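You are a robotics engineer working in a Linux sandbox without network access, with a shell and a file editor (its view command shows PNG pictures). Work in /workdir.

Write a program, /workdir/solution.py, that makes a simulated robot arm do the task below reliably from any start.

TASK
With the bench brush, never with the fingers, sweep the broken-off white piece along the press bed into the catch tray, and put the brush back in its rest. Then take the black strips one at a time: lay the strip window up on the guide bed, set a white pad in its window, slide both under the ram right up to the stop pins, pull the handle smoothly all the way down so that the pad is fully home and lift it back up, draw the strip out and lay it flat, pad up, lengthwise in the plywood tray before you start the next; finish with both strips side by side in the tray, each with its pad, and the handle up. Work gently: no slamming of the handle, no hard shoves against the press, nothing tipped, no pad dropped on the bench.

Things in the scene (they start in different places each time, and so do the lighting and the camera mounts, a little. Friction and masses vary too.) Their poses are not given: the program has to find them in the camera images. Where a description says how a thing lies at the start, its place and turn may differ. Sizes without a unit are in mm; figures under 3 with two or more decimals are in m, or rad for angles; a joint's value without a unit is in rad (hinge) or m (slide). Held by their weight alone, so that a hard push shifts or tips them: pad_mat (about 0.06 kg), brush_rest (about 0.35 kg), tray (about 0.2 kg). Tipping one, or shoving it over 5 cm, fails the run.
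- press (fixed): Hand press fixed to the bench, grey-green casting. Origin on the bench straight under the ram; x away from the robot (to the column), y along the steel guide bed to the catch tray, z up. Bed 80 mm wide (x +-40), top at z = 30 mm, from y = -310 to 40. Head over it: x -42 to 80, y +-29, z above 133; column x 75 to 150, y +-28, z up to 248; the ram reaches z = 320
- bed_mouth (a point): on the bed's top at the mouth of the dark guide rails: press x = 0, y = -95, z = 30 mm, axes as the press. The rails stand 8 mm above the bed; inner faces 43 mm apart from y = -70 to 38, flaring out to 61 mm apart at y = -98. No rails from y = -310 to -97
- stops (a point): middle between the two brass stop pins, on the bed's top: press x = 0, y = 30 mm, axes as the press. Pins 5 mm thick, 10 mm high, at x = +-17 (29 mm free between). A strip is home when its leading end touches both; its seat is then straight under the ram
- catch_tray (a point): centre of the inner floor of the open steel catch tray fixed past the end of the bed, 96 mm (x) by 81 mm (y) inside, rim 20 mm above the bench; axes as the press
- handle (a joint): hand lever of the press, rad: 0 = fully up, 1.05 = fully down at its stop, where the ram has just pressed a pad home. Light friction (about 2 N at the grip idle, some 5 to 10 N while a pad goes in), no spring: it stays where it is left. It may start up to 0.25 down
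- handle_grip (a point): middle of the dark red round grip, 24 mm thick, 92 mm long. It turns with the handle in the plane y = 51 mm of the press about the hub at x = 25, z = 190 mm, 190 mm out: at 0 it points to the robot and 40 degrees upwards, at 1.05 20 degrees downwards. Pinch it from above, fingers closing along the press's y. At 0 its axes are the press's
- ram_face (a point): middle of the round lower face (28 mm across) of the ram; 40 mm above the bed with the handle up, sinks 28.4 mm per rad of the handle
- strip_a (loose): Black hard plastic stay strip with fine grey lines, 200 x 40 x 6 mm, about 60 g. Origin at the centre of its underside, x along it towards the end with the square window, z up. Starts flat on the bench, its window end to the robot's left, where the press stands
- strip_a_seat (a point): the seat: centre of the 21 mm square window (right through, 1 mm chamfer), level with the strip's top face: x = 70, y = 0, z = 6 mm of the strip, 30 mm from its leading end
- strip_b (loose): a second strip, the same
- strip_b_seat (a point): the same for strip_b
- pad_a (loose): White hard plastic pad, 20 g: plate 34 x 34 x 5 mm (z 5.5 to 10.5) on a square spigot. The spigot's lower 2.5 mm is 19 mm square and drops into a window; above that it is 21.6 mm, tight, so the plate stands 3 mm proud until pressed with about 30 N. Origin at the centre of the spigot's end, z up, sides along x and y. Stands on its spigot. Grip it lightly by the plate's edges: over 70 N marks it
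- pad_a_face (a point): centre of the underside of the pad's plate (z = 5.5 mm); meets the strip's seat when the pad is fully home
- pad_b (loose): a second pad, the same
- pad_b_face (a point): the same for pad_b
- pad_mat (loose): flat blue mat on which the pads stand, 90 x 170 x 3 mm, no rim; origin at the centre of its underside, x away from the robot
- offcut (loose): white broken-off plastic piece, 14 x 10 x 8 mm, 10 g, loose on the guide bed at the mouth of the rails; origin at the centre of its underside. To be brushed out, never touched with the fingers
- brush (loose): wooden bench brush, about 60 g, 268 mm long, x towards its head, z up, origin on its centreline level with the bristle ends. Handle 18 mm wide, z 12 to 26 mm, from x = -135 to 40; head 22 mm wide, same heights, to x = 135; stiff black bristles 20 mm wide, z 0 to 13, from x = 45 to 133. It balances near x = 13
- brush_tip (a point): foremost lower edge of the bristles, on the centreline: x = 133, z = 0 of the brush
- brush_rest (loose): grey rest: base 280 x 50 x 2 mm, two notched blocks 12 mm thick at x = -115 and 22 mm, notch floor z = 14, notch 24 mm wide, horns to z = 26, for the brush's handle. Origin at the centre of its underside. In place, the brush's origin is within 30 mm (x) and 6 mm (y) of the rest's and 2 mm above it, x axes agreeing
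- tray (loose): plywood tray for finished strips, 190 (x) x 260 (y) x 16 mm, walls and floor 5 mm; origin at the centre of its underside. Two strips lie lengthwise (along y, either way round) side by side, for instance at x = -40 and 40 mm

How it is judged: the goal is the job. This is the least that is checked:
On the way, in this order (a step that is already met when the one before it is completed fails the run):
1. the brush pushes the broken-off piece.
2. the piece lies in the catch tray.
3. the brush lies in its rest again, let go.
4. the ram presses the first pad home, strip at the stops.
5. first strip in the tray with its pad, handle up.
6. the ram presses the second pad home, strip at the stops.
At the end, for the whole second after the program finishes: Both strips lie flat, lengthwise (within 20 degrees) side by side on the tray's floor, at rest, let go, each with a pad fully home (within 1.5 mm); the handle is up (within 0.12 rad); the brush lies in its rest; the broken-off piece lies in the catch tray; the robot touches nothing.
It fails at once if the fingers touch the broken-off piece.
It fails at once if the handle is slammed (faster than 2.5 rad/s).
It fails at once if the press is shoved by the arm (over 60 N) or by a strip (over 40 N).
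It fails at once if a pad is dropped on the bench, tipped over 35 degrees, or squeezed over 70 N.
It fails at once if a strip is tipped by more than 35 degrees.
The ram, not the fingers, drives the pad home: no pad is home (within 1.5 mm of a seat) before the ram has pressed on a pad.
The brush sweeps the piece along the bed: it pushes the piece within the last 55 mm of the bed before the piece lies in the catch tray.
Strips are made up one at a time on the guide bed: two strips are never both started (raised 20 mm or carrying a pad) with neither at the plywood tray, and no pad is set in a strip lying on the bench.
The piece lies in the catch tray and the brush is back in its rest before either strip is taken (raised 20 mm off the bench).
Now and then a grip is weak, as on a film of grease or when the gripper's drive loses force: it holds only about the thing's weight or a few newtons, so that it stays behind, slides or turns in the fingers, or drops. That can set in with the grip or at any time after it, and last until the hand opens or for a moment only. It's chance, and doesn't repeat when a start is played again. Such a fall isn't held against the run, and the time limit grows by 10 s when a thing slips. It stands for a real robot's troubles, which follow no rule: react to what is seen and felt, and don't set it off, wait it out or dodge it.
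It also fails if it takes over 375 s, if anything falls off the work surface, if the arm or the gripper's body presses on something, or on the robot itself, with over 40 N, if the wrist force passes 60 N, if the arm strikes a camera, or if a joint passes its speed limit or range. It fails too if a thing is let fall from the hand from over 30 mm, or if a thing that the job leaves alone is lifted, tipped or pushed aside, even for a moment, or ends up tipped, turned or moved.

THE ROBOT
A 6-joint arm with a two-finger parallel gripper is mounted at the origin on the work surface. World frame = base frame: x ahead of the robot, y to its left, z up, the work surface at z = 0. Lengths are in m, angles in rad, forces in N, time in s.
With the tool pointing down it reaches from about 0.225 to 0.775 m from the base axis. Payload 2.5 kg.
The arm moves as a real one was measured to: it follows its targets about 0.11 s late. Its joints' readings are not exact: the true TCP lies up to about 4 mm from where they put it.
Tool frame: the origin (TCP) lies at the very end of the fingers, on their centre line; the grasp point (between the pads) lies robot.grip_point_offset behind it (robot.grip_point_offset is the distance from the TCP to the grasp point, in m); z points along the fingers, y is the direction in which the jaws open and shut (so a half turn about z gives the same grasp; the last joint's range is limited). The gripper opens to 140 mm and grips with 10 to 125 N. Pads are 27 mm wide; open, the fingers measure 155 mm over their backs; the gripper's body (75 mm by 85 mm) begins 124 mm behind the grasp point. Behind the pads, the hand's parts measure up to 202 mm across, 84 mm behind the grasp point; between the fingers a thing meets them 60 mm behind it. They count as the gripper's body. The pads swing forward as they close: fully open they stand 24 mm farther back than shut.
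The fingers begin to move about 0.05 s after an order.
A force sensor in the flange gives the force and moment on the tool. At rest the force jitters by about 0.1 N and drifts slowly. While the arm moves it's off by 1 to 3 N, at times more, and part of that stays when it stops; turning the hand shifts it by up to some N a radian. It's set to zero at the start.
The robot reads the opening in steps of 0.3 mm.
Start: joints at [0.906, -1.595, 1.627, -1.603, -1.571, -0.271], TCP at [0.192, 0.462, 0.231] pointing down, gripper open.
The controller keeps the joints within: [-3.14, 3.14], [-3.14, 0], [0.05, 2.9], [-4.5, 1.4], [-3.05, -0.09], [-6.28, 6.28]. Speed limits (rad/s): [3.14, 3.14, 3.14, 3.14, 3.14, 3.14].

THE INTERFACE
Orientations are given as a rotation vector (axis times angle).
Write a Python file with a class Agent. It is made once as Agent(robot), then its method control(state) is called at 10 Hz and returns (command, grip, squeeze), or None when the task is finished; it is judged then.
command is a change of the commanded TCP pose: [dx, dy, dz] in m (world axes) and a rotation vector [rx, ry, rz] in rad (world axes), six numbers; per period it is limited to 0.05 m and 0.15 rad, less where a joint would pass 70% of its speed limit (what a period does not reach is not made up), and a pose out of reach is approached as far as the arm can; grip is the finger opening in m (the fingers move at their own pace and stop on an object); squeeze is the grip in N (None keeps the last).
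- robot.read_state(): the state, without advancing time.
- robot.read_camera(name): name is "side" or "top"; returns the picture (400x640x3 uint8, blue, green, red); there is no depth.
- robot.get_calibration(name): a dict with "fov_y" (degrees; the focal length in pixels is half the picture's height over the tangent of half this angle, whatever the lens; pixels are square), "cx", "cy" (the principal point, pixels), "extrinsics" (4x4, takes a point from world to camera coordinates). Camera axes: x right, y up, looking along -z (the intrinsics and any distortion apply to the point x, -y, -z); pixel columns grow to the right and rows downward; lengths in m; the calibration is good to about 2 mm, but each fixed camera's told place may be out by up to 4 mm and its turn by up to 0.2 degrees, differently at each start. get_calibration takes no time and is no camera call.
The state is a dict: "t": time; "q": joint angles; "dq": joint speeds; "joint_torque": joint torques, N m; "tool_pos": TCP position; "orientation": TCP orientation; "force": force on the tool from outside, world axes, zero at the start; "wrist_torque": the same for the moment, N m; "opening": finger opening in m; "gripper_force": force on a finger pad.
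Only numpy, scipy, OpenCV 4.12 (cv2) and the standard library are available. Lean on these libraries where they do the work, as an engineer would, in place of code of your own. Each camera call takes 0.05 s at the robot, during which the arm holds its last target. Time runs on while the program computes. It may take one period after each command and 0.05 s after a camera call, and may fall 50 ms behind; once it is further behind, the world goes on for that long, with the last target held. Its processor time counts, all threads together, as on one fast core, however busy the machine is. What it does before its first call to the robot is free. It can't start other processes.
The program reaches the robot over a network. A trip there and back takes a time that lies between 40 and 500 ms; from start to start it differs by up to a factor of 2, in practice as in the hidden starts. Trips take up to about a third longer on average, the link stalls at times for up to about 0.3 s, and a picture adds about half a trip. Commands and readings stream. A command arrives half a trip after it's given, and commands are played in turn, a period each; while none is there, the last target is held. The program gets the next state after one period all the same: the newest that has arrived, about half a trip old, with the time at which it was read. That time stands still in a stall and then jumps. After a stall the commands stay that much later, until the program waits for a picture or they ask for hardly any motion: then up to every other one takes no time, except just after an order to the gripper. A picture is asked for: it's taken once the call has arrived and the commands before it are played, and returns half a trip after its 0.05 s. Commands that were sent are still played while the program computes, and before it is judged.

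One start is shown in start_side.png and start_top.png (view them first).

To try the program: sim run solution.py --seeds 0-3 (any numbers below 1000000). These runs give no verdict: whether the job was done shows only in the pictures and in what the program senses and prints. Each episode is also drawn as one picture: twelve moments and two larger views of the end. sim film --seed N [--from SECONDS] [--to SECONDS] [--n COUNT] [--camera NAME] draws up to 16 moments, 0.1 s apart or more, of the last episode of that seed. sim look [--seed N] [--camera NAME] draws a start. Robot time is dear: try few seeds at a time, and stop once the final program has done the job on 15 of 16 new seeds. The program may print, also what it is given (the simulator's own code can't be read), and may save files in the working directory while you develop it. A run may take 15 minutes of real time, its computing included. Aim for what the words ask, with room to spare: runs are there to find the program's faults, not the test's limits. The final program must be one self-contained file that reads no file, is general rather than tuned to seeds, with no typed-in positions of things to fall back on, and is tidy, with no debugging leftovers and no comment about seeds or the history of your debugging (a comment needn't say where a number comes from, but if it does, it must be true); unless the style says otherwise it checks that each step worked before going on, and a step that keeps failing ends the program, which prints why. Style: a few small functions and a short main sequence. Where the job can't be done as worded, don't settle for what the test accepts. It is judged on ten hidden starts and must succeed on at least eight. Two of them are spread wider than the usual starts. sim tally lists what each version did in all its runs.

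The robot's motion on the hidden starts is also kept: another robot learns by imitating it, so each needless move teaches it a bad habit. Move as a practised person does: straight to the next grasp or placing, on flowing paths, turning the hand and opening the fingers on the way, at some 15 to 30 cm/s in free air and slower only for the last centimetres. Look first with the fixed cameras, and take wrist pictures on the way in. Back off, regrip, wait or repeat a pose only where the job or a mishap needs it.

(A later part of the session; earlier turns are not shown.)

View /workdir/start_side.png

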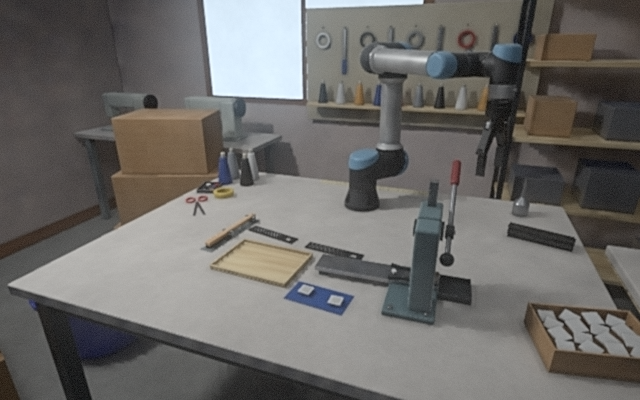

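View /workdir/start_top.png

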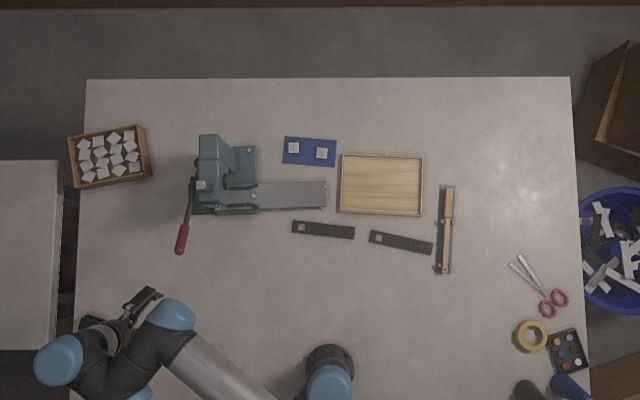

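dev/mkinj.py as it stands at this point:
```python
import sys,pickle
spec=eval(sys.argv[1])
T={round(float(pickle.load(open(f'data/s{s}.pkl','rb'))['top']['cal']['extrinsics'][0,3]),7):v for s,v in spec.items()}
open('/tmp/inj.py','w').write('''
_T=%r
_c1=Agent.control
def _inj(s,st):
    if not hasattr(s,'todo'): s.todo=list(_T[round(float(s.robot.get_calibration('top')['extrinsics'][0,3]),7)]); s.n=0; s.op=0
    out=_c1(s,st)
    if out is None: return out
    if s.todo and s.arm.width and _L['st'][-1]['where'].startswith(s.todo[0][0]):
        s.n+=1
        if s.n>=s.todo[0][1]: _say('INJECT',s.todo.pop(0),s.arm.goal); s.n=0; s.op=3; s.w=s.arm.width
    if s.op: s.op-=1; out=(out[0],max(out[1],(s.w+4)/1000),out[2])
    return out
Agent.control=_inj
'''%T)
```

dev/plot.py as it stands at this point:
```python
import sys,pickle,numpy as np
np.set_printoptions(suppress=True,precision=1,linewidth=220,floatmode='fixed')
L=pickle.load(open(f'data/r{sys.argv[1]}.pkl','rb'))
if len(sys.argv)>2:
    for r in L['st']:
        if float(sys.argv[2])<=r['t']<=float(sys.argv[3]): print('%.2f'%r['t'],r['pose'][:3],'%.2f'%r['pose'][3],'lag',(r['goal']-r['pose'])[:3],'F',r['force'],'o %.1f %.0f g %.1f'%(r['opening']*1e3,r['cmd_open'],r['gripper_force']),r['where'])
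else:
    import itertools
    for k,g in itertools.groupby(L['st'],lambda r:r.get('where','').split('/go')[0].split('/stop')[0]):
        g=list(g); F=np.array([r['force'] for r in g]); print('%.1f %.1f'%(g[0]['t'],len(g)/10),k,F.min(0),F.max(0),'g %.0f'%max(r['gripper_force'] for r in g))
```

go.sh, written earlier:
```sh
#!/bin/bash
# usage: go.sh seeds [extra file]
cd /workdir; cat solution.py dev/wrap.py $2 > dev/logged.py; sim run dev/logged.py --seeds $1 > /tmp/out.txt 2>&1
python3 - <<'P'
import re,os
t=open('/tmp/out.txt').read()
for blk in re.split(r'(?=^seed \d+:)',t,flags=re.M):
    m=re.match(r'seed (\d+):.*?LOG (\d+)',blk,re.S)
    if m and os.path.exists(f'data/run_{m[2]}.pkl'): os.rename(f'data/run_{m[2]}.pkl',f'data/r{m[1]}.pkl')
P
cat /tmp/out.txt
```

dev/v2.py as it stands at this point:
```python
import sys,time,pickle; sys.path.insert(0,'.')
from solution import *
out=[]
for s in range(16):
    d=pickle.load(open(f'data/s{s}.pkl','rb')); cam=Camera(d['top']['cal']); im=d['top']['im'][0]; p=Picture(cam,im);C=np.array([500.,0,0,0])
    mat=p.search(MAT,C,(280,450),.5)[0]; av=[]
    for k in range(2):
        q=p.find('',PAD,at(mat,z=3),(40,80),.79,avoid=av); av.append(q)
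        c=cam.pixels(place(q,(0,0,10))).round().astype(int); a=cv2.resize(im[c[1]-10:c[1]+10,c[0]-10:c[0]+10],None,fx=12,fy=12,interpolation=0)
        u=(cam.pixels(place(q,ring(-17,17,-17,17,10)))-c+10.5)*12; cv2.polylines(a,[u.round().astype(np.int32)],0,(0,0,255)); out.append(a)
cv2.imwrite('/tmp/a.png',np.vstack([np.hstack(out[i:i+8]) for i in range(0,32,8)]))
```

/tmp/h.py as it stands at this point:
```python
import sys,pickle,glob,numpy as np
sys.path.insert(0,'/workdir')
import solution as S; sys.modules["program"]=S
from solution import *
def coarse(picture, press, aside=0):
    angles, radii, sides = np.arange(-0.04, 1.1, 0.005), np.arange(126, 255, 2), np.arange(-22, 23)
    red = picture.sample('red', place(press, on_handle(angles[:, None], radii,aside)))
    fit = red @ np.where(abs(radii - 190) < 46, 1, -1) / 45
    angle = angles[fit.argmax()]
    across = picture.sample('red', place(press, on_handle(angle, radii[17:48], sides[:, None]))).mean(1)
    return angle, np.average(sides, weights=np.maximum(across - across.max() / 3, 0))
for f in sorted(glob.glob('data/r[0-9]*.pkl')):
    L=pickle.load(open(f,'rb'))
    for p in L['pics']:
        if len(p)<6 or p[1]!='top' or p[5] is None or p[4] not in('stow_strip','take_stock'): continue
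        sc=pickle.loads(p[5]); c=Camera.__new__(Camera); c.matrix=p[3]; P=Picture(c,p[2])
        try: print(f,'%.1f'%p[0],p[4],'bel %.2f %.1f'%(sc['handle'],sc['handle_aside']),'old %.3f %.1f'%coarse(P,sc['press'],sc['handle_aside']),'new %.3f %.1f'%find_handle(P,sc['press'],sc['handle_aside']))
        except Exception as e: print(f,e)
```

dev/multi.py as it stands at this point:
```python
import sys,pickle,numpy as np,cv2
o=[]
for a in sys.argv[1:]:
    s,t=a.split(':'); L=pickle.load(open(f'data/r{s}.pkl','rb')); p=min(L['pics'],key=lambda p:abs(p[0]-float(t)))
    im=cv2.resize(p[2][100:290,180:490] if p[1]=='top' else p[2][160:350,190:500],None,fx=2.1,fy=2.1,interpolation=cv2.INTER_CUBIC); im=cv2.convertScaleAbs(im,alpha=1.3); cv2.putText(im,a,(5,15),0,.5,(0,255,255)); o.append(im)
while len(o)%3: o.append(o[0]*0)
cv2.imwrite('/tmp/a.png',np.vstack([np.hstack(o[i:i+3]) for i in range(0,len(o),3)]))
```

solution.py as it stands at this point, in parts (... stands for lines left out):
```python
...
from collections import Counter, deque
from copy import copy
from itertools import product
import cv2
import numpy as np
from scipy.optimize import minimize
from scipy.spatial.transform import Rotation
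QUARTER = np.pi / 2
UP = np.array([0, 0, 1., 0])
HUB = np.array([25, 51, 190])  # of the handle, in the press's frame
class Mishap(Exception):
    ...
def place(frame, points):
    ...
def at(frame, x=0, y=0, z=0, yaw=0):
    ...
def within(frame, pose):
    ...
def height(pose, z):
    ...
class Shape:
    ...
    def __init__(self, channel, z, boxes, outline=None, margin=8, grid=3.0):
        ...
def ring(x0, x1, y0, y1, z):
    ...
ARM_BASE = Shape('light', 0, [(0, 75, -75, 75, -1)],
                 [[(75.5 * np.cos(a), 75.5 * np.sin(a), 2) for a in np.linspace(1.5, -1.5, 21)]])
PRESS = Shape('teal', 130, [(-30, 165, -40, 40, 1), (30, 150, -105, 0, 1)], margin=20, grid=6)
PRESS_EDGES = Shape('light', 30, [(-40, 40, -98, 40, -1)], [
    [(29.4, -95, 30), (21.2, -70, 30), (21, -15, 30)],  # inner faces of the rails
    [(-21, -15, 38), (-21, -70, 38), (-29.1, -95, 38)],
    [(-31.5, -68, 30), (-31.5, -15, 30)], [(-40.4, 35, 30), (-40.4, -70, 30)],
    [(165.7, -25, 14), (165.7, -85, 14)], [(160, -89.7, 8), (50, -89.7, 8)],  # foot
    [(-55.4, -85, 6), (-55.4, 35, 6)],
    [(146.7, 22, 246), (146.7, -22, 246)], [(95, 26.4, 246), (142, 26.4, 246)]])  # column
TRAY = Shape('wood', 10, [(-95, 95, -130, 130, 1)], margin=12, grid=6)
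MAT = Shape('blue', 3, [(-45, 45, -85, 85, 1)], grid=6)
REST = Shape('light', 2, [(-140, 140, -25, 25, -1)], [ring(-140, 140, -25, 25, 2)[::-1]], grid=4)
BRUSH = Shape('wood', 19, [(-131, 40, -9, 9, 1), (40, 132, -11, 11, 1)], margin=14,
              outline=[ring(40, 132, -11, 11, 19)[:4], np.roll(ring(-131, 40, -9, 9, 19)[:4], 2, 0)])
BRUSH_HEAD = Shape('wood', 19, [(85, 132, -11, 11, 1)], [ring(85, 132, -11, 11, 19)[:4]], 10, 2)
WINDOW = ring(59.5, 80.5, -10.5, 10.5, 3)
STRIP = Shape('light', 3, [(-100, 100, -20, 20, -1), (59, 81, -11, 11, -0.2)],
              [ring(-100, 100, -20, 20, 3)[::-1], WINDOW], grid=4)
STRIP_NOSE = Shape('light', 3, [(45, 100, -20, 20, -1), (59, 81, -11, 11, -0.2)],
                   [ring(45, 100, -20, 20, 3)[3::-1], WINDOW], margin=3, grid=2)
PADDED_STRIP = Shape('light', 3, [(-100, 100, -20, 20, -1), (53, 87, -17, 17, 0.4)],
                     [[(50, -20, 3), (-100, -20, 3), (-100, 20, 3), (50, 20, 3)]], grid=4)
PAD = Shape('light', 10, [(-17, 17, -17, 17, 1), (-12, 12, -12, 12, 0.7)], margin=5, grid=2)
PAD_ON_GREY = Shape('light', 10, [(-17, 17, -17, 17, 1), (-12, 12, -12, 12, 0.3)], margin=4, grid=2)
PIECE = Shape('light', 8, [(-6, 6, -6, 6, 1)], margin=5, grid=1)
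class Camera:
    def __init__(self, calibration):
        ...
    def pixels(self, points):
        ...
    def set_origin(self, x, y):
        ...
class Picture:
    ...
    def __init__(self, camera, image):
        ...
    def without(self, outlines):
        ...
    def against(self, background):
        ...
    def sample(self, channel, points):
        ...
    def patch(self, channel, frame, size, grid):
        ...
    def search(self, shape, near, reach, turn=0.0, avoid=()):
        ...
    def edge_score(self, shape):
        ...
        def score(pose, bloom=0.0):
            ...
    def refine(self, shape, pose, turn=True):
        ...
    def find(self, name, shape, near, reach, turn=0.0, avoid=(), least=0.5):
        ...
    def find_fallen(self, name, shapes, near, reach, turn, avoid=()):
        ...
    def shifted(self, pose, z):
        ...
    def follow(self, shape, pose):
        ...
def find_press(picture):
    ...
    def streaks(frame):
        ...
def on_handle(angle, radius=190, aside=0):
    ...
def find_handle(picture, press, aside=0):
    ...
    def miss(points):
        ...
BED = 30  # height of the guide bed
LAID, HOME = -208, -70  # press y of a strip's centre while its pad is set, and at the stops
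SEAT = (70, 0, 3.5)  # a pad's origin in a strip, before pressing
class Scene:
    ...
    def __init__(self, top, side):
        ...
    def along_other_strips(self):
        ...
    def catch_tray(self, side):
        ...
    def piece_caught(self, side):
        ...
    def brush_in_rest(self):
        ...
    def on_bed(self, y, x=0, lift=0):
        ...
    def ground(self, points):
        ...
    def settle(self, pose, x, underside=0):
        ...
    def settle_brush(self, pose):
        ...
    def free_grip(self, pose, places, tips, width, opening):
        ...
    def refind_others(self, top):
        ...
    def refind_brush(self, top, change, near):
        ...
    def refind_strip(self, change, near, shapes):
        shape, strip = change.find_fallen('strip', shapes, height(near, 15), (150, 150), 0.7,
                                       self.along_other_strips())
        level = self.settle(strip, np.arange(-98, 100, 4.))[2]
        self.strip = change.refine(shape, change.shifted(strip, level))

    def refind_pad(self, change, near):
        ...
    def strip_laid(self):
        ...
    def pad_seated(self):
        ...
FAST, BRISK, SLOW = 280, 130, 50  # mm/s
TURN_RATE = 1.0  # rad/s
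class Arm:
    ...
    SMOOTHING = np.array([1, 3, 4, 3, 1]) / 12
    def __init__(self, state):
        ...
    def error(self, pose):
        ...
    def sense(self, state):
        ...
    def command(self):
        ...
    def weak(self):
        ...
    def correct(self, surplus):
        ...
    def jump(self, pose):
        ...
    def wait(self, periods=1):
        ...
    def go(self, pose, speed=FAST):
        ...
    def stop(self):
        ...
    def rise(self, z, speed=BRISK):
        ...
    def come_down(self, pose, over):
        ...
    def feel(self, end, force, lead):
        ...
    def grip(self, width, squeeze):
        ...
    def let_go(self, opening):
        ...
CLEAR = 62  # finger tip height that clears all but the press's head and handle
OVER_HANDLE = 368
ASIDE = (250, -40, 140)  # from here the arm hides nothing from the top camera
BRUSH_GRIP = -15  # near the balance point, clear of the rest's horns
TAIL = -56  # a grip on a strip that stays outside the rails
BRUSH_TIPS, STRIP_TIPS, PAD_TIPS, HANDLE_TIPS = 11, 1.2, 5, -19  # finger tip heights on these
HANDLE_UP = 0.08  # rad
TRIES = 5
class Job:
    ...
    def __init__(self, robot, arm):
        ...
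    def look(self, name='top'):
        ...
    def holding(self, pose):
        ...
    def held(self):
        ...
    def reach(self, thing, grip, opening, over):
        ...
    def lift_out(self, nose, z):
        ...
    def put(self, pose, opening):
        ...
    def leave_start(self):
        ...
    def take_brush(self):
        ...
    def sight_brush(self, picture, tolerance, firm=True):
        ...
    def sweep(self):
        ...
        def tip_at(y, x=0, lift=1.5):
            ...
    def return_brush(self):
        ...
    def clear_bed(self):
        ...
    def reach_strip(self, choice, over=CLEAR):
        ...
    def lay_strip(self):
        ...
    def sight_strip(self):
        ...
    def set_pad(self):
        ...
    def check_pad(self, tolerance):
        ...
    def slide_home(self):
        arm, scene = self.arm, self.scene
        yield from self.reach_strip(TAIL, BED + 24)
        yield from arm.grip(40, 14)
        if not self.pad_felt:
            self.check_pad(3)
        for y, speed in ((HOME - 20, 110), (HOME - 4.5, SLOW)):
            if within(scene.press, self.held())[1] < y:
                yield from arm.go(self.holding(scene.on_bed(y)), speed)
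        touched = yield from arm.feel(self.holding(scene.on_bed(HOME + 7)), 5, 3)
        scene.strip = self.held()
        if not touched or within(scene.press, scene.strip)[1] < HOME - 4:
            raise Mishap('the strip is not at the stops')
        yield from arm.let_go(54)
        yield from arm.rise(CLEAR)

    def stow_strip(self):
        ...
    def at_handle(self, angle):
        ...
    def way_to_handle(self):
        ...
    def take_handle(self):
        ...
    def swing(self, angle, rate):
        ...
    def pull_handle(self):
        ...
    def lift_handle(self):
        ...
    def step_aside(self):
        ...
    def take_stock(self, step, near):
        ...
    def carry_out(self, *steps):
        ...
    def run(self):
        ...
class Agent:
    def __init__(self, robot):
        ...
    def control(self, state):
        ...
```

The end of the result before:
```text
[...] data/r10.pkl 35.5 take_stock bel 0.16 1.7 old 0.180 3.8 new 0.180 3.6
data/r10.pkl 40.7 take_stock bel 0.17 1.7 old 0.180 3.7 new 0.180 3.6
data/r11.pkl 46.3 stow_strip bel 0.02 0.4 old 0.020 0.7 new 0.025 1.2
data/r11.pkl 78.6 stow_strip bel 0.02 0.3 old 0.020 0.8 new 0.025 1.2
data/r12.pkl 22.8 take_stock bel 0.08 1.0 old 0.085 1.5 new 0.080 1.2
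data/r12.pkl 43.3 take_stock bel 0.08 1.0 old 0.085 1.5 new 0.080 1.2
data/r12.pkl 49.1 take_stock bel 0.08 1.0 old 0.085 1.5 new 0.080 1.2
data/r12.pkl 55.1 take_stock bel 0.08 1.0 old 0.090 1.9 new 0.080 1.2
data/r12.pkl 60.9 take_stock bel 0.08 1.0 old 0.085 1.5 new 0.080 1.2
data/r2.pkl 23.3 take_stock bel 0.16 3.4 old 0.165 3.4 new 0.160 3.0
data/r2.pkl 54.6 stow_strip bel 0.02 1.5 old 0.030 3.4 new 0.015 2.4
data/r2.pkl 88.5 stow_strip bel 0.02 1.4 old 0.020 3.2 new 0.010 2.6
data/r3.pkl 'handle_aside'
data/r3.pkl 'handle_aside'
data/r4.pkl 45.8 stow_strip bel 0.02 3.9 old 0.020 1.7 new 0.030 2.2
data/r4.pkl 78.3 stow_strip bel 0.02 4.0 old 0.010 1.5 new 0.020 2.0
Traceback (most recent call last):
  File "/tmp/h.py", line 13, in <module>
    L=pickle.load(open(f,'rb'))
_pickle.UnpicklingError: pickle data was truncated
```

```bash
cd /workdir && cat > /tmp/h2.py <<'E'
exec(open('/tmp/h.py').read().split('for f in')[0])
import cv2
T=[]
for s in range(24):
    D=pickle.load(open(f'data/s{s}.pkl','rb'))
    im=D['top'].get('img',None) if 'img' in D['top'] else [v for k,v in D['top'].items() if k!='cal'][0]
    sm=[v for k,v in D['side'].items() if k!='cal'][0]
    top=Picture(Camera(D['top']['cal']),im); side=Picture(Camera(D['side']['cal']),sm)
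    sc=Scene(top,side)
    o=coarse(top,sc.press); n=find_handle(top,sc.press); o2=coarse(top,sc.press,o[1]); n2=find_handle(top,sc.press,n[1])
    try: sd=find_handle(side,sc.press,n[1])
    except: sd=(9,9)
    print(s,'old %.3f %.1f'%o,'old2 %.3f %.1f'%o2,'new %.3f %.1f'%n,'new2 %.3f %.1f'%n2,'side %.3f %.1f'%sd)
    c=top.camera.pixels(place(sc.press,on_handle(n[0]))).astype(int)
    k=6; t=cv2.resize(cv2.getRectSubPix(im,(60,60),(float(c[0]),float(c[1]))),None,fx=k,fy=k,interpolation=cv2.INTER_CUBIC)
    for (a,sd_),col in((o,(0,255,0)),(n,(255,255,0))):
        for r in(144,236):
            q=(top.camera.pixels(place(sc.press,on_handle(a,r,sd_)))-c+30)*k; cv2.circle(t,tuple(q.astype(int)),3,col,-1)
    cv2.putText(t,str(s),(5,20),0,.7,(0,255,255),2); T.append((abs(o[0]-n[0]),t))
T.sort(key=lambda x:-x[0]); cv2.imwrite('/tmp/a.png',np.vstack([np.hstack([t for _,t in T[i:i+4]]) for i in(0,4)]))
E
python3 /tmp/h2.py
```

View /tmp/a.png

```text
numpy/_core/fromnumeric.py:3860: RuntimeWarning: Mean of empty slice.
  return _methods._mean(a, axis=axis, dtype=dtype,
numpy/_core/_methods.py:136: RuntimeWarning: invalid value encountered in divide
  ret = um.true_divide(
Traceback (most recent call last):
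  File "/tmp/h2.py", line 8, in <module>
    top=Picture(Camera(D['top']['cal']),im); side=Picture(Camera(D['side']['cal']),sm)
  File "/workdir/solution.py", line 127, in __init__
    b, g, r = cv2.split(np.log(cv2.GaussianBlur(colour, (0, 0), 0.6)))
                               ~~~~~~~~~~~~~~~~^^^^^^^^^^^^^^^^^^^^^
cv2.error: OpenCV(4.12.0) /io/opencv/modules/core/src/matrix.cpp:1097: error: (-215:Assertion failed) dims <= 2 && step[0] > 0 in function 'locateROI'
```

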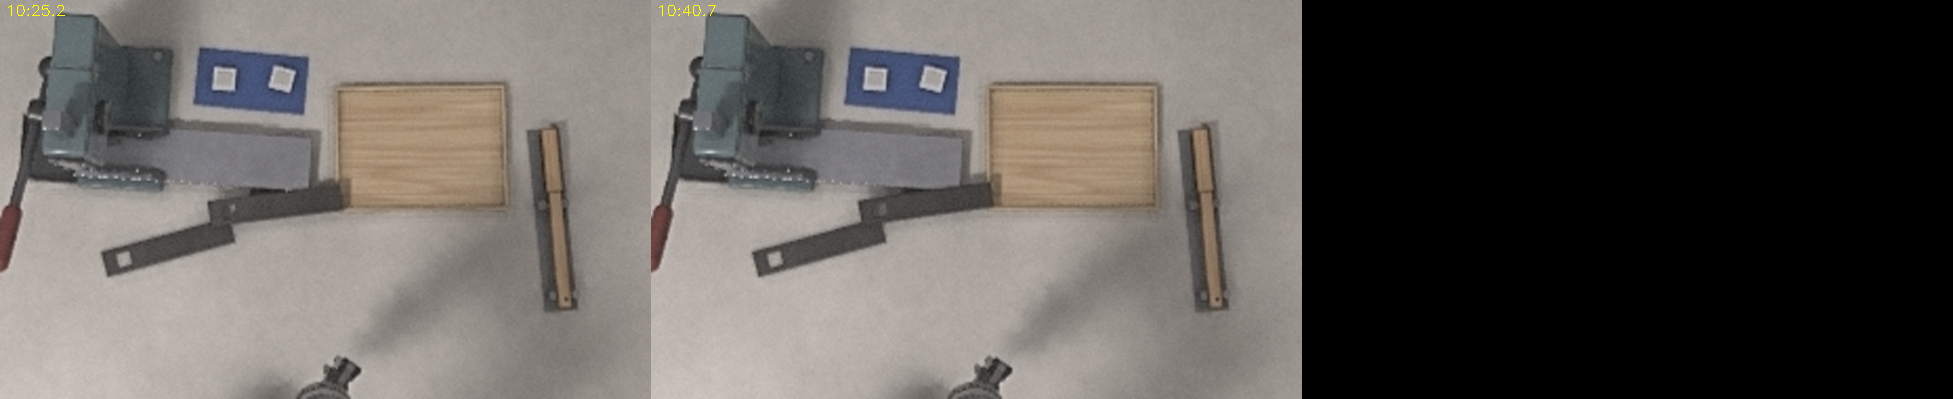

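```bash
cd /workdir && python3 -c "
import pickle;D=pickle.load(open('data/s0.pkl','rb'));print({k:(type(v),getattr(v,'shape',None)) for k,v in D['top'].items()})"
sed -i "s/^    im=.*/    im=np.array([v for k,v in D['top'].items() if k!='cal'][0])[0]/; s/^    sm=.*/    sm=np.array([v for k,v in D['side'].items() if k!='cal'][0])[0]/" /tmp/h2.py; python3 /tmp/h2.py
```

```text
{'cal': (<class 'dict'>, None), 'im': (<class 'list'>, None)}
0 old 0.080 3.6 old2 0.080 3.6 new 0.065 3.0 new2 0.070 3.0 side 0.030 6.0
1 old 0.225 0.3 old2 0.190 -2.6 new 0.220 -0.2 new2 0.220 -0.2 side 0.190 -2.4
2 old 0.165 3.4 old2 0.165 3.4 new 0.145 2.4 new2 0.155 2.8 side 0.145 -2.2
3 old 0.170 2.1 old2 0.170 2.1 new 0.160 2.2 new2 0.170 2.6 side 0.135 2.6
4 old 0.190 2.7 old2 0.180 2.0 new 0.175 1.6 new2 0.180 2.0 side 0.155 1.4
5 old 0.200 2.6 old2 0.205 2.9 new 0.190 1.8 new2 0.195 2.2 side 0.155 0.4
6 old 0.220 2.9 old2 0.225 3.2 new 0.215 2.8 new2 0.230 3.4 side 0.200 2.8
7 old 0.235 2.8 old2 0.270 5.4 new 0.210 1.6 new2 0.220 2.2 side 0.180 3.0
8 old 0.180 1.1 old2 0.175 0.7 new 0.180 1.2 new2 0.185 1.4 side 0.130 3.8
9 old 0.160 4.7 old2 0.155 4.4 new 0.135 3.4 new2 0.145 3.8 side 0.110 0.8
10 old 0.155 1.7 old2 0.165 2.4 new 0.165 2.4 new2 0.175 2.8 side 0.140 3.0
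11 old 0.050 2.4 old2 0.040 1.5 new 0.040 1.6 new2 0.045 1.8 side 0.010 2.8
12 old 0.090 1.9 old2 0.085 1.5 new 0.080 1.0 new2 0.080 1.0 side 0.025 1.8
13 old 0.070 1.1 old2 0.075 1.5 new 0.105 3.8 new2 0.115 4.4 side 0.035 4.2
14 old 0.050 3.5 old2 0.045 3.1 new 0.030 2.2 new2 0.035 2.4 side 0.030 3.0
15 old 0.090 0.8 old2 0.090 0.8 new 0.090 0.8 new2 0.090 0.8 side 0.075 1.2
16 old 0.020 -0.3 old2 0.020 -0.3 new 0.020 -0.4 new2 0.020 -0.4 side 0.000 0.2
17 old 0.075 0.1 old2 0.075 0.1 new 0.120 3.4 new2 0.135 4.2 side 0.110 2.6
18 old -0.000 -2.5 old2 0.010 -1.6 new 0.020 -1.4 new2 0.015 -1.6 side 0.000 -3.4
19 old 0.210 0.7 old2 0.210 0.7 new 0.205 0.4 new2 0.205 0.4 side 0.170 2.0
20 old 0.055 1.5 old2 0.050 1.1 new 0.055 1.6 new2 0.060 1.8 side 0.055 -0.2
21 old 0.040 2.7 old2 0.055 4.1 new 0.035 2.6 new2 0.045 3.2 side 0.000 1.2
22 old 0.020 3.4 old2 0.020 3.4 new 0.005 2.6 new2 0.010 2.6 side 0.000 1.6
23 old 0.035 2.0 old2 0.030 1.7 new 0.020 1.0 new2 0.025 1.2 side 0.000 -0.4
```

View /tmp/a.png

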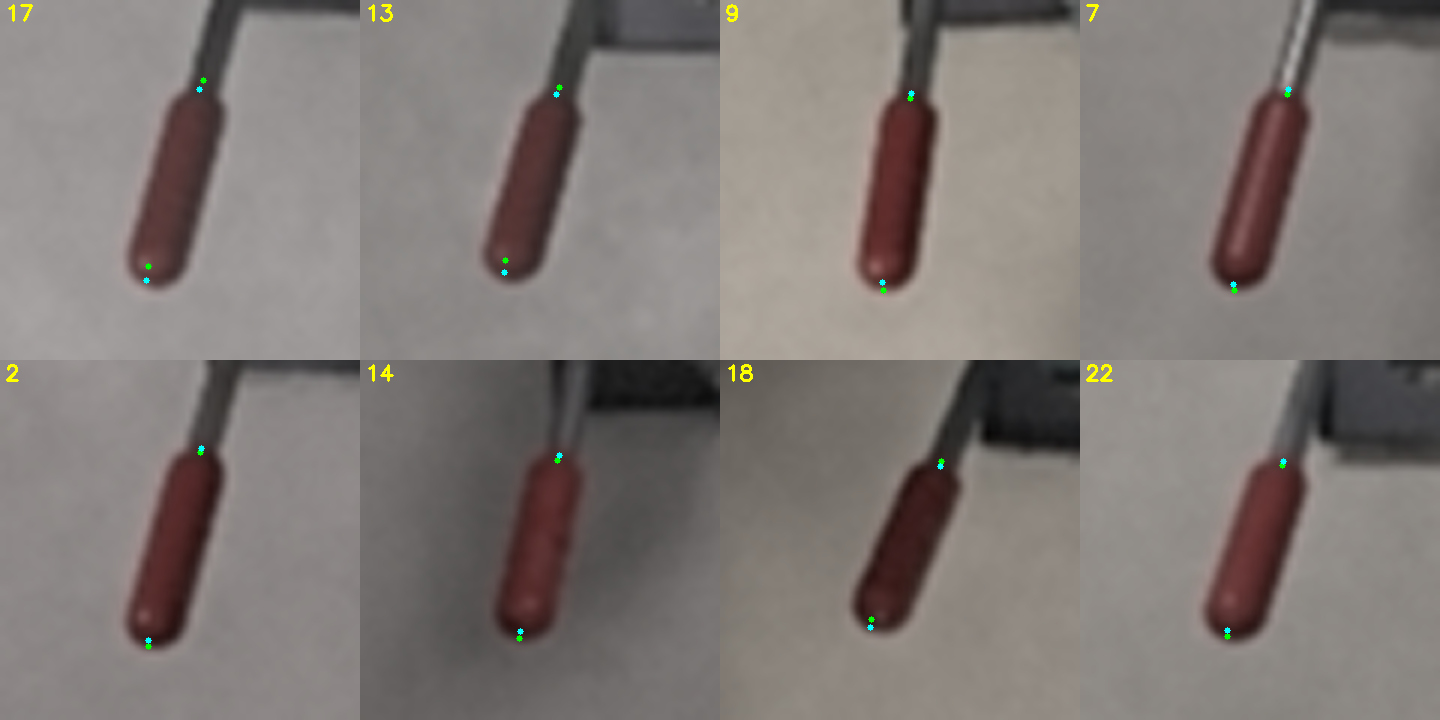

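```bash
cd /workdir && python3 - <<'E'
s=open('solution.py').read()
s=s.replace("pad_felt","pad_checked")
s=s.replace("""            self.check_pad(3)
""","""            self.check_pad(3)
            self.pad_checked = True
""")
s=s.replace("""(150, 150), 0.7,
                                       self.along""","""(150, 150), 0.7,
                                          self.along""")
open('solution.py','w').write(s)
E
python3 dev/mkinj.py "{13:[('slide_home/go',8),('lift_handle/swing',8)],17:[('pull_handle/swing',9),('stow_strip/put',8)],10:[('lay_strip/put',6),('stow_strip/lift_out',3)]}"; dev/go.sh 10,13,17 /tmp/inj.py | grep -v -e trim -e 'fit TRAY' -e low -e 'fit STRIP 0.9' -e 'fit PAD 0.9'
```

```text
seed 10: ran (100.27 s, 0.77 s of it while the program computed)
  peaks (forces smoothed over 0.04 s; joint_speed as a share of its limit): {'wrist_N': 27.28, 'joint_speed': 0.36}
  printed:
    LOG 1799217380711420995
    0.0   handle 0.165 2.4
    7.0   fit BRUSH_HEAD 0.76 [-6.71 -0.24  0.    0.  ]
    9.6   fit BRUSH_HEAD 0.79 [-6.82 -0.33  0.    0.  ]
    14.2   piece 0.69 -2 60
    14.2   fit BRUSH_HEAD 0.77 [-3.11 -8.71  0.    0.  ]
    21.9 INJECT ('lay_strip/put', 6) [491.68 -32.89  48.2    1.47]
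    22.2   WEAK 0.0 lay_strip/put/come_down/go
    lay_strip: it slipped out of the fingers
    24.7   handle 0.180 3.4
    31.7   fit STRIP_NOSE 0.81 [-0.12  0.49  0.    0.  ]
    35.3   feel True left [ 0.    0.   -0.94] F [-1.84 -1.14  3.77] dt 1.8
    40.5   feel True left [0.13 4.25 0.  ] F [-0.95 -8.75  1.57] dt 1.7
    47.3   feel True left [  5.53  -0.17 -14.73] F [-5.64  2.58 16.  ] dt 1.2
    53.3   handle 0.045 4.0
    53.8 INJECT ('stow_strip/lift_out', 3) [569.45 114.32  31.95   1.54]
    54.1   WEAK 0.9430574253201485 stow_strip/lift_out/go
    stow_strip: cannot see the pad on the strip
    59.6   handle 0.050 4.6
    59.6   fit PADDED_STRIP 0.89 [37.25  0.38  0.   -0.02]
    59.6   fit PADDED_STRIP 0.89 [35.86 -0.39 -4.27 -0.03]
    64.5   fit PAD 0.82 [ 0.56  1.26  0.   -0.05]
    68.8   WEAK 14.545749574899673 lay_strip/put/come_down/go
    75.5   feel True left [ 0.    0.   -0.93] F [-2.52 -1.06  4.45] dt 1.7
    80.7   feel True left [0.12 3.77 0.  ] F [-0.76 -7.38  2.22] dt 1.7
    88.2   feel True left [  3.96  -0.12 -10.54] F [-11.82  -3.5   16.  ] dt 1.8
    94.1   handle 0.030 4.8
    94.6   WEAK 16.84903085231781 stow_strip/lift_out/go
    97.4   fit PAD 0.89 [ 0.35  0.66  0.   -0.  ]
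seed 13: ran (101.18 s, 0.68 s of it while the program computed)
  peaks (forces smoothed over 0.04 s; joint_speed as a share of its limit): {'wrist_N': 29.25, 'joint_speed': 0.38}
  printed:
    LOG 1799217380767950382
    0.0   handle 0.105 3.8
    6.7   fit BRUSH_HEAD 0.78 [-0.58  0.67  0.    0.  ]
    9.1   fit BRUSH_HEAD 0.80 [1.76 0.05 0.   0.  ]
    13.5   piece 1.13 -12 50
    13.5   fit BRUSH_HEAD 0.66 [-0.43 -3.47  0.    0.  ]
    25.4   fit STRIP_NOSE 0.82 [1.75 0.63 0.   0.  ]
    29.1   feel True left [ 0.    0.   -0.75] F [-2.15 -1.45  7.9 ] dt 1.8
    31.9 INJECT ('slide_home/go', 8) [588.79 141.09  31.2    1.55]
    32.2   WEAK 0.0 slide_home/go
    34.6   feel False left [0. 0. 0.] F [ 0.06 -1.47  1.62] dt 2.0
    slide_home: the strip is not at the stops
    37.1   handle 0.115 4.4
    37.1   fit PADDED_STRIP 0.79 [-30.76  -2.23   0.    -0.  ]
    37.1   fit PADDED_STRIP 0.79 [-32.06  -0.15  15.    -0.  ]
    42.2   feel True left [0.09 5.21 0.  ] F [ -0.07 -10.66   3.56] dt 1.5
    49.2   feel True left [  4.29  -0.08 -11.43] F [-9.61 -8.65 17.91] dt 1.5
    49.9 INJECT ('lift_handle/swing', 8) [432.14 374.97 212.29  -0.02]
    50.2   WEAK 0.0 lift_handle/swing
    lift_handle: it slipped out of the fingers
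    53.5   handle 0.680 2.6
    63.0   handle 0.045 4.2
    74.0   fit STRIP_NOSE 0.71 [0.47 0.13 0.   0.  ]
    77.2   feel True left [ 0.    0.   -0.71] F [-1.77 -0.77  7.  ] dt 1.6
    82.1   feel True left [0.09 5.2  0.  ] F [ -0.77 -10.26   3.43] dt 1.4
    89.0   feel True left [  4.59  -0.08 -12.21] F [-9.   -5.89 16.91] dt 1.4
    95.0   handle 0.030 4.2
seed 17: ran (100.48 s, 0.72 s of it while the program computed)
  peaks (forces smoothed over 0.04 s; joint_speed as a share of its limit): {'wrist_N': 26.69, 'joint_speed': 0.37}
  printed:
    LOG 1799217380743645103
    0.0   handle 0.120 3.4
    6.5   fit BRUSH_HEAD 0.79 [-2.24  1.17  0.    0.  ]
    9.0   fit BRUSH_HEAD 0.79 [-1.19 -0.08  0.    0.  ]
    13.6   piece 0.93 -6 50
    13.6   fit BRUSH_HEAD 0.73 [-3.66 -5.24  0.    0.  ]
    24.7   fit STRIP_NOSE 0.78 [0.27 1.3  0.   0.  ]
    27.9   feel True left [ 0.    0.   -0.98] F [-1.68  0.02  5.95] dt 1.5
    33.1   feel True left [0.05 4.9  0.  ] F [-1.32 -7.52  2.95] dt 1.5
    37.8 INJECT ('pull_handle/swing', 9) [364.75 367.68 165.81  -0.01]
    38.1   WEAK 0.0 pull_handle/swing
    41.4   feel False left [0. 0. 0.] F [-24.36  -2.31  -3.43] dt 2.8
    pull_handle: the handle did not reach its stop
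    45.0   handle 0.905 2.8
    50.5   feel True left [  6.12  -0.06 -16.29] F [-5.3  -4.95 13.35] dt 1.0
    56.4   handle 0.045 3.8
    58.3 INJECT ('stow_strip/put', 8) [ 581.81 -159.87   44.2     1.58]
    58.6   WEAK 0.0 stow_strip/put/come_down/go
    stow_strip: it slipped out of the fingers
    61.3   handle 0.045 4.0
    61.3   fit PADDED_STRIP 0.81 [80.68 17.41  0.   -0.05]
    61.3   fit PADDED_STRIP 0.81 [81.29 18.55  8.56 -0.04]
    76.6   feel True left [ 0.    0.   -0.98] F [-1.44 -0.39  4.8 ] dt 1.5
    81.5   feel True left [0.04 4.59 0.  ] F [-1.56 -8.38  4.07] dt 1.4
    88.7   feel True left [  4.47  -0.04 -11.91] F [-7.78 -5.8  17.27] dt 1.7
    94.6   handle 0.025 3.6
seed 10 drawn, picture: /workdir/pics/film_65_10.png
seed 13 drawn, picture: /workdir/pics/film_65_13.png
seed 17 drawn, picture: /workdir/pics/film_65_17.png
3 run
```

View /workdir/pics/film_65_10.png

View /workdir/pics/film_65_17.png

```bash
cd /workdir && python3 dev/plot.py 17 37 43; sim tally | tail -2
```

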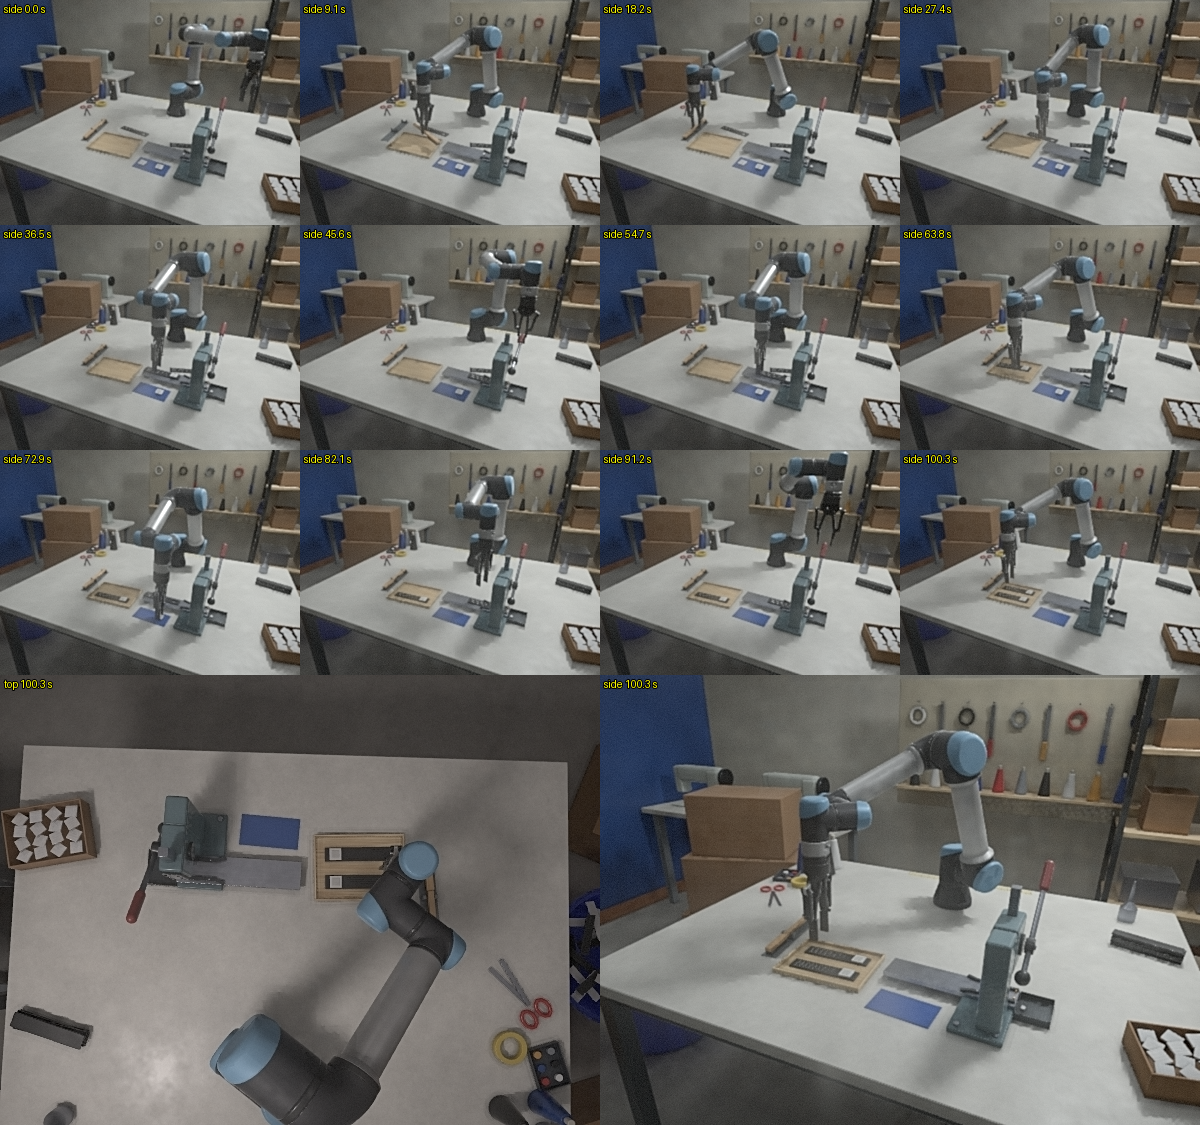

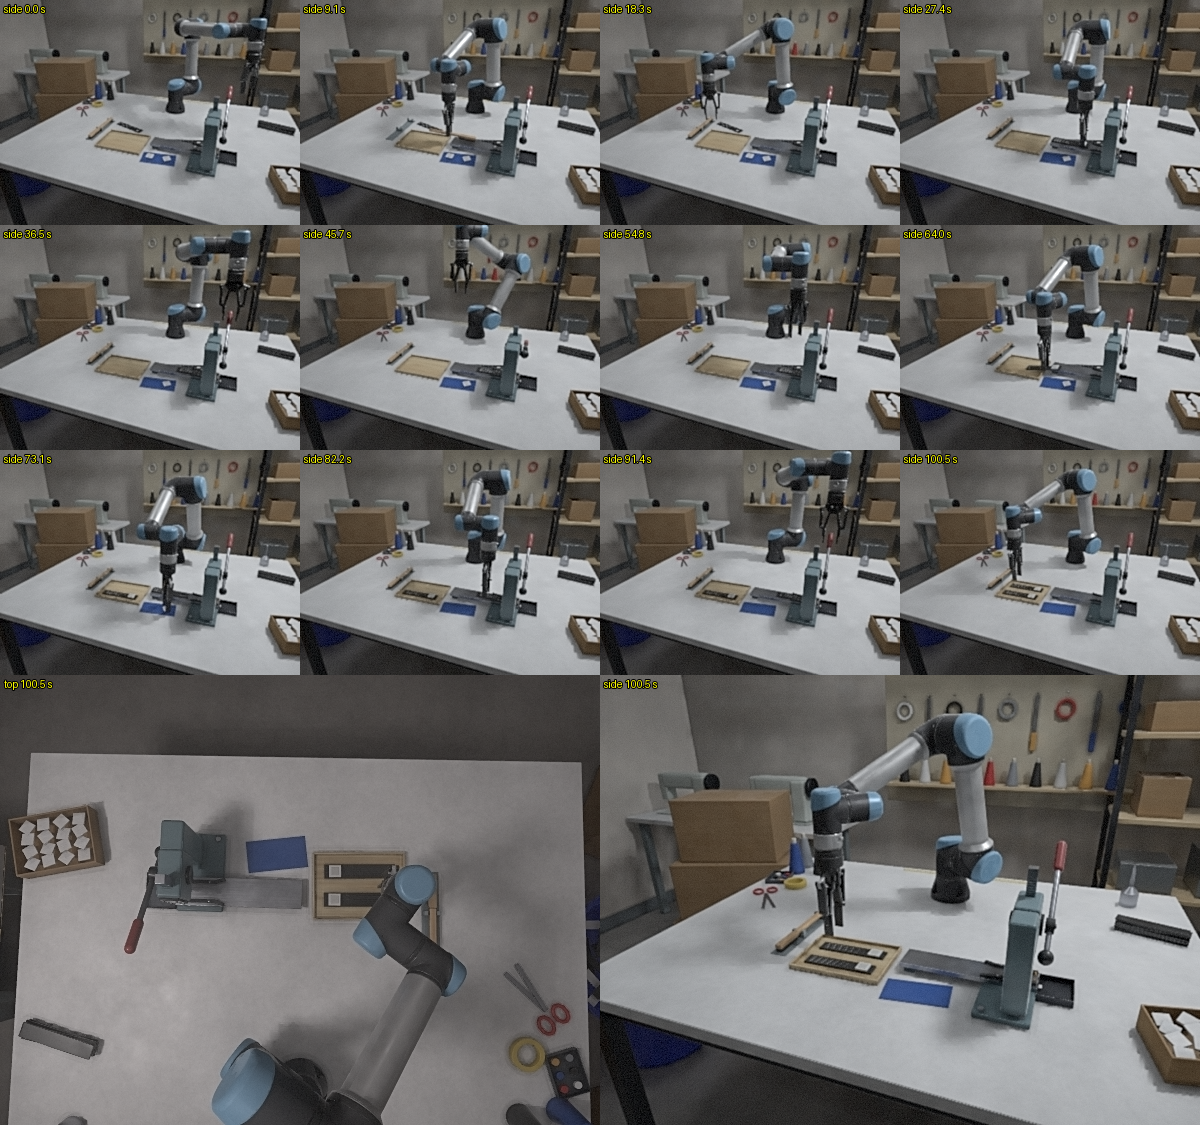

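```text
37.03 [395.6 367.4 274.8] -0.01 lag [ -6.5   0.2 -10.9] F [ 0.6 -1.3  1.3] o 23.1 0 g 20.9 pull_handle/swing
37.12 [395.6 367.4 274.8] -0.01 lag [-12.4   0.2 -22.3] F [ 0.4 -1.3  1.6] o 23.1 0 g 20.9 pull_handle/swing
37.23 [395.6 367.4 274.8] -0.01 lag [-17.5   0.3 -34.0] F [ 0.4 -1.3  1.1] o 23.1 0 g 20.9 pull_handle/swing
37.31 [395.5 367.4 274.7] -0.01 lag [-21.7   0.3 -45.9] F [ 0.9 -1.2  3.1] o 23.1 0 g 21.0 pull_handle/swing
37.43 [394.3 367.4 272.6] -0.01 lag [-24.0   0.3 -56.1] F [-0.0 -2.7  4.5] o 23.1 0 g 21.1 pull_handle/swing
37.53 [391.4 367.4 267.7] -0.01 lag [-23.8   0.3 -63.7] F [-0.5 -2.2  5.5] o 23.1 0 g 21.0 pull_handle/swing
37.62 [387.8 367.5 260.9] -0.01 lag [-22.0   0.2 -69.6] F [-1.6 -2.7  4.7] o 23.1 0 g 20.9 pull_handle/swing
37.73 [382.4 367.5 249.6] -0.01 lag [-17.6   0.2 -71.0] F [-0.4 -2.4  4.3] o 23.1 0 g 20.7 pull_handle/swing
37.83 [377.3 367.6 237.0] -0.01 lag [-12.6   0.1 -71.2] F [ 1.7 -2.9  3.0] o 23.1 0 g 20.5 pull_handle/swing
37.92 [373.7 367.6 225.9] -0.01 lag [ -8.2   0.1 -72.9] F [-0.0 -2.3  2.8] o 23.1 0 g 20.3 pull_handle/swing
38.02 [370.7 367.6 214.6] -0.01 lag [ -3.6   0.0 -74.3] F [ 1.5 -2.5  1.3] o 23.1 0 g 20.2 pull_handle/swing
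38.13 [367.7 367.8 199.9] -0.01 lag [  0.4  -0.1 -65.0] F [1.6 1.1 1.0] o 27.1 0 g 0.0 pull_handle/swing
38.23 [366.3 367.8 188.3] -0.01 lag [  3.0  -0.2 -58.7] F [ 1.5 -0.3  1.7] o 27.1 0 g 0.0 pull_handle/swing
38.33 [365.5 367.8 174.5] -0.01 lag [  5.1  -0.2 -50.3] F [ 1.9 -0.3  1.1] o 27.1 0 g 0.0 pull_handle/swing
38.43 [364.6 367.6 161.8] -0.01 lag [  7.3  -0.0 -42.9] F [-14.4  -2.9   4.0] o 23.7 0 g 21.2 pull_handle/swing
38.52 [364.0 367.6 151.8] -0.01 lag [  9.3  -0.1 -38.3] F [-21.3  -4.0   3.7] o 23.7 0 g 21.1 pull_handle/swing
38.63 [364.5 367.5 140.2] -0.01 lag [  9.9  -0.0 -29.5] F [-22.9  -4.3   1.7] o 23.7 0 g 21.0 pull_handle/_feel/feel
38.73 [365.4 367.5 132.7] -0.01 lag [  8.9   0.0 -22.0] F [-24.1  -4.3   1.3] o 23.7 0 g 20.9 pull_handle/_feel/feel
38.83 [366.5 367.4 126.7] -0.01 lag [  7.8   0.1 -16.0] F [-24.3  -4.0   1.4] o 23.7 0 g 20.9 pull_handle/_feel/feel
38.92 [367.6 367.4 121.7] -0.01 lag [  6.7   0.1 -11.0] F [-24.7  -3.6   0.8] o 23.7 0 g 20.9 pull_handle/_feel/feel
39.02 [368.9 367.4 116.8] -0.01 lag [ 5.5  0.1 -6.1] F [-23.6  -3.3  -0.3] o 23.7 0 g 20.9 pull_handle/_feel/feel
39.13 [369.9 367.4 112.7] -0.01 lag [ 4.4  0.1 -2.0] F [-24.0  -2.6   0.2] o 23.7 0 g 20.9 pull_handle/_feel/feel
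39.23 [370.5 367.4 110.5] -0.01 lag [ 4.5  0.1 -1.5] F [-23.4  -2.9  -0.5] o 23.7 0 g 20.9 pull_handle/_feel/feel
39.33 [370.8 367.3 109.5] -0.01 lag [ 4.6  0.2 -1.5] F [-23.3  -3.0  -1.3] o 23.7 0 g 20.9 pull_handle/_feel/feel
39.42 [370.9 367.3 109.2] -0.01 lag [ 4.6  0.1 -1.5] F [-23.2  -2.7  -1.4] o 23.7 0 g 20.9 pull_handle/_feel/feel
39.49 [371.0 367.3 108.9] -0.01 lag [ 4.6  0.1 -1.5] F [-23.6  -3.0  -0.8] o 23.7 0 g 20.9 pull_handle/_feel/feel
39.49 [371.0 367.3 108.9] -0.01 lag [ 4.6  0.1 -1.5] F [-23.6  -3.0  -0.8] o 23.7 0 g 20.9 pull_handle/_feel/feel
39.73 [371.8 367.3 106.6] -0.01 lag [ 4.7  0.2 -1.5] F [-23.8  -2.8  -1.9] o 23.7 0 g 20.9 pull_handle/_feel/feel
39.83 [371.9 367.3 106.3] -0.01 lag [ 4.7  0.2 -1.5] F [-24.1  -2.8  -1.5] o 23.7 0 g 20.9 pull_handle/_feel/feel
39.92 [372.0 367.3 106.1] -0.01 lag [ 4.7  0.2 -1.5] F [-24.4  -2.2  -1.7] o 23.7 0 g 20.9 pull_handle/_feel/feel
40.02 [372.3 367.3 105.2] -0.01 lag [ 4.7  0.2 -1.5] F [-24.7  -3.0  -1.7] o 23.7 0 g 20.9 pull_handle/_feel/feel
40.13 [372.9 367.3 103.7] -0.01 lag [ 4.7  0.2 -1.4] F [-23.3  -2.8  -2.4] o 23.7 0 g 20.9 pull_handle/_feel/feel
40.23 [373.0 367.3 103.3] -0.01 lag [ 4.7  0.2 -1.4] F [-23.7  -2.5  -2.5] o 23.7 0 g 20.9 pull_handle/_feel/feel
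40.33 [373.2 367.3 102.8] -0.01 lag [ 4.7  0.2 -1.4] F [-23.6  -3.0  -2.4] o 23.7 0 g 20.9 pull_handle/_feel/feel
40.42 [373.5 367.3 101.9] -0.01 lag [ 4.7  0.2 -1.4] F [-24.0  -3.5  -2.0] o 23.7 0 g 20.9 pull_handle/_feel/feel
40.52 [374.0 367.3 100.7] -0.01 lag [ 4.7  0.2 -1.4] F [-23.4  -3.4  -2.6] o 23.7 0 g 20.9 pull_handle/_feel/feel
40.63 [374.2 367.3 100.1] -0.01 lag [ 4.7  0.2 -1.4] F [-24.2  -2.8  -2.3] o 23.7 0 g 20.9 pull_handle/_feel/feel
40.72 [374.4 367.3  99.6] -0.01 lag [ 4.7  0.2 -1.4] F [-24.2  -3.0  -2.6] o 23.7 0 g 20.9 pull_handle/_feel/feel
40.83 [374.8 367.3  98.5] -0.01 lag [ 4.7  0.2 -1.4] F [-24.3  -2.5  -2.3] o 23.7 0 g 21.0 pull_handle/_feel/feel
40.93 [375.1 367.3  97.5] -0.01 lag [ 4.7  0.2 -1.4] F [-23.8  -2.5  -3.5] o 23.7 0 g 21.0 pull_handle/_feel/feel
41.02 [375.4 367.3  96.9] -0.01 lag [ 4.7  0.2 -1.4] F [-24.3  -2.4  -3.1] o 23.7 0 g 21.0 pull_handle/_feel/feel
41.12 [375.6 367.3  96.2] -0.01 lag [ 4.7  0.2 -1.4] F [-23.8  -2.6  -3.5] o 23.7 0 g 21.0 pull_handle/_feel/feel
41.23 [376.0 367.2  95.1] -0.01 lag [ 4.3  0.2 -0.3] F [-23.5  -2.5  -3.6] o 23.7 0 g 21.0 pull_handle/_feel/feel
41.33 [376.4 367.2  94.3] -0.01 lag [4.0 0.2 0.5] F [-24.1  -2.1  -3.6] o 23.7 0 g 21.0 pull_handle/_feel/feel
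41.42 [376.6 367.2  93.7] -0.01 lag [3.8 0.2 1.1] F [-24.4  -2.3  -3.4] o 23.7 54 g 21.0 step_aside/let_go
41.53 [376.8 367.2  93.2] -0.01 lag [3.6 0.2 1.6] F [-23.6  -2.4  -2.8] o 23.7 54 g 21.0 step_aside/let_go
41.62 [376.8 367.2  93.1] -0.01 lag [ 3.6  0.2 21.2] F [-24.4  -2.6  -2.9] o 23.7 54 g 21.0 step_aside/rise/go
41.72 [379.6 367.5  94.4] -0.01 lag [ 0.7 -0.0 39.5] F [1.9 0.6 1.3] o 35.6 54 g 0.0 step_aside/rise/go
41.83 [380.3 367.5  94.8] -0.01 lag [ 0.0 -0.0 58.5] F [ 1.9 -0.1  0.9] o 53.9 54 g 0.0 step_aside/rise/go
41.92 [380.3 367.4  95.3] -0.01 lag [ 0.1  0.0 77.6] F [ 1.5 -0.0 -0.1] o 53.9 54 g 0.0 step_aside/rise/go
42.01 [380.2 367.4  97.3] -0.01 lag [ 0.1  0.1 95.0] F [ 2.1 -0.2 -0.9] o 53.9 54 g 0.0 step_aside/rise/go
42.13 [380.2 367.4 106.8] -0.01 lag [  0.2   0.1 105.1] F [ 2.0  0.1 -0.2] o 53.9 54 g 0.0 step_aside/rise/go
42.21 [380.3 367.4 116.8] -0.01 lag [  0.1   0.1 114.6] F [ 3.5 -0.8 -0.0] o 53.9 54 g 0.0 step_aside/rise/go
42.33 [380.5 367.5 138.7] -0.01 lag [ -0.1  -0.1 112.3] F [ 1.8 -0.5  0.8] o 53.9 54 g 0.0 step_aside/rise/go
42.41 [380.5 367.6 153.1] -0.01 lag [ -0.2  -0.1 117.3] F [2.9 0.2 0.6] o 53.9 54 g 0.0 step_aside/rise/go
42.53 [380.6 367.6 177.5] -0.01 lag [ -0.2  -0.1 112.5] F [ 2.1 -0.1  1.5] o 53.9 54 g 0.0 step_aside/rise/go
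42.63 [380.6 367.6 197.0] -0.01 lag [ -0.2  -0.1 112.5] F [3.0 1.5 0.0] o 53.9 54 g 0.0 step_aside/rise/go
42.73 [380.6 367.6 216.5] -0.01 lag [ -0.2  -0.1 112.4] F [ 1.4 -0.5 -0.6] o 53.9 54 g 0.0 step_aside/rise/go
42.83 [380.6 367.6 234.4] -0.01 lag [ -0.2  -0.1 114.1] F [ 1.8 -0.9 -0.5] o 53.9 54 g 0.0 step_aside/rise/go
42.93 [380.6 367.6 255.6] -0.01 lag [ -0.2  -0.1 112.4] F [ 2.1 -1.2  1.1] o 53.9 54 g 0.0 step_aside/rise/go
version 14, dev/logged.py: 3 runs, on seeds 10,13,17; peak wrist force 29 N, highest fall 24 mm, largest shift of a thing to be left alone 0 mm
The program as it stands hasn't run.
```

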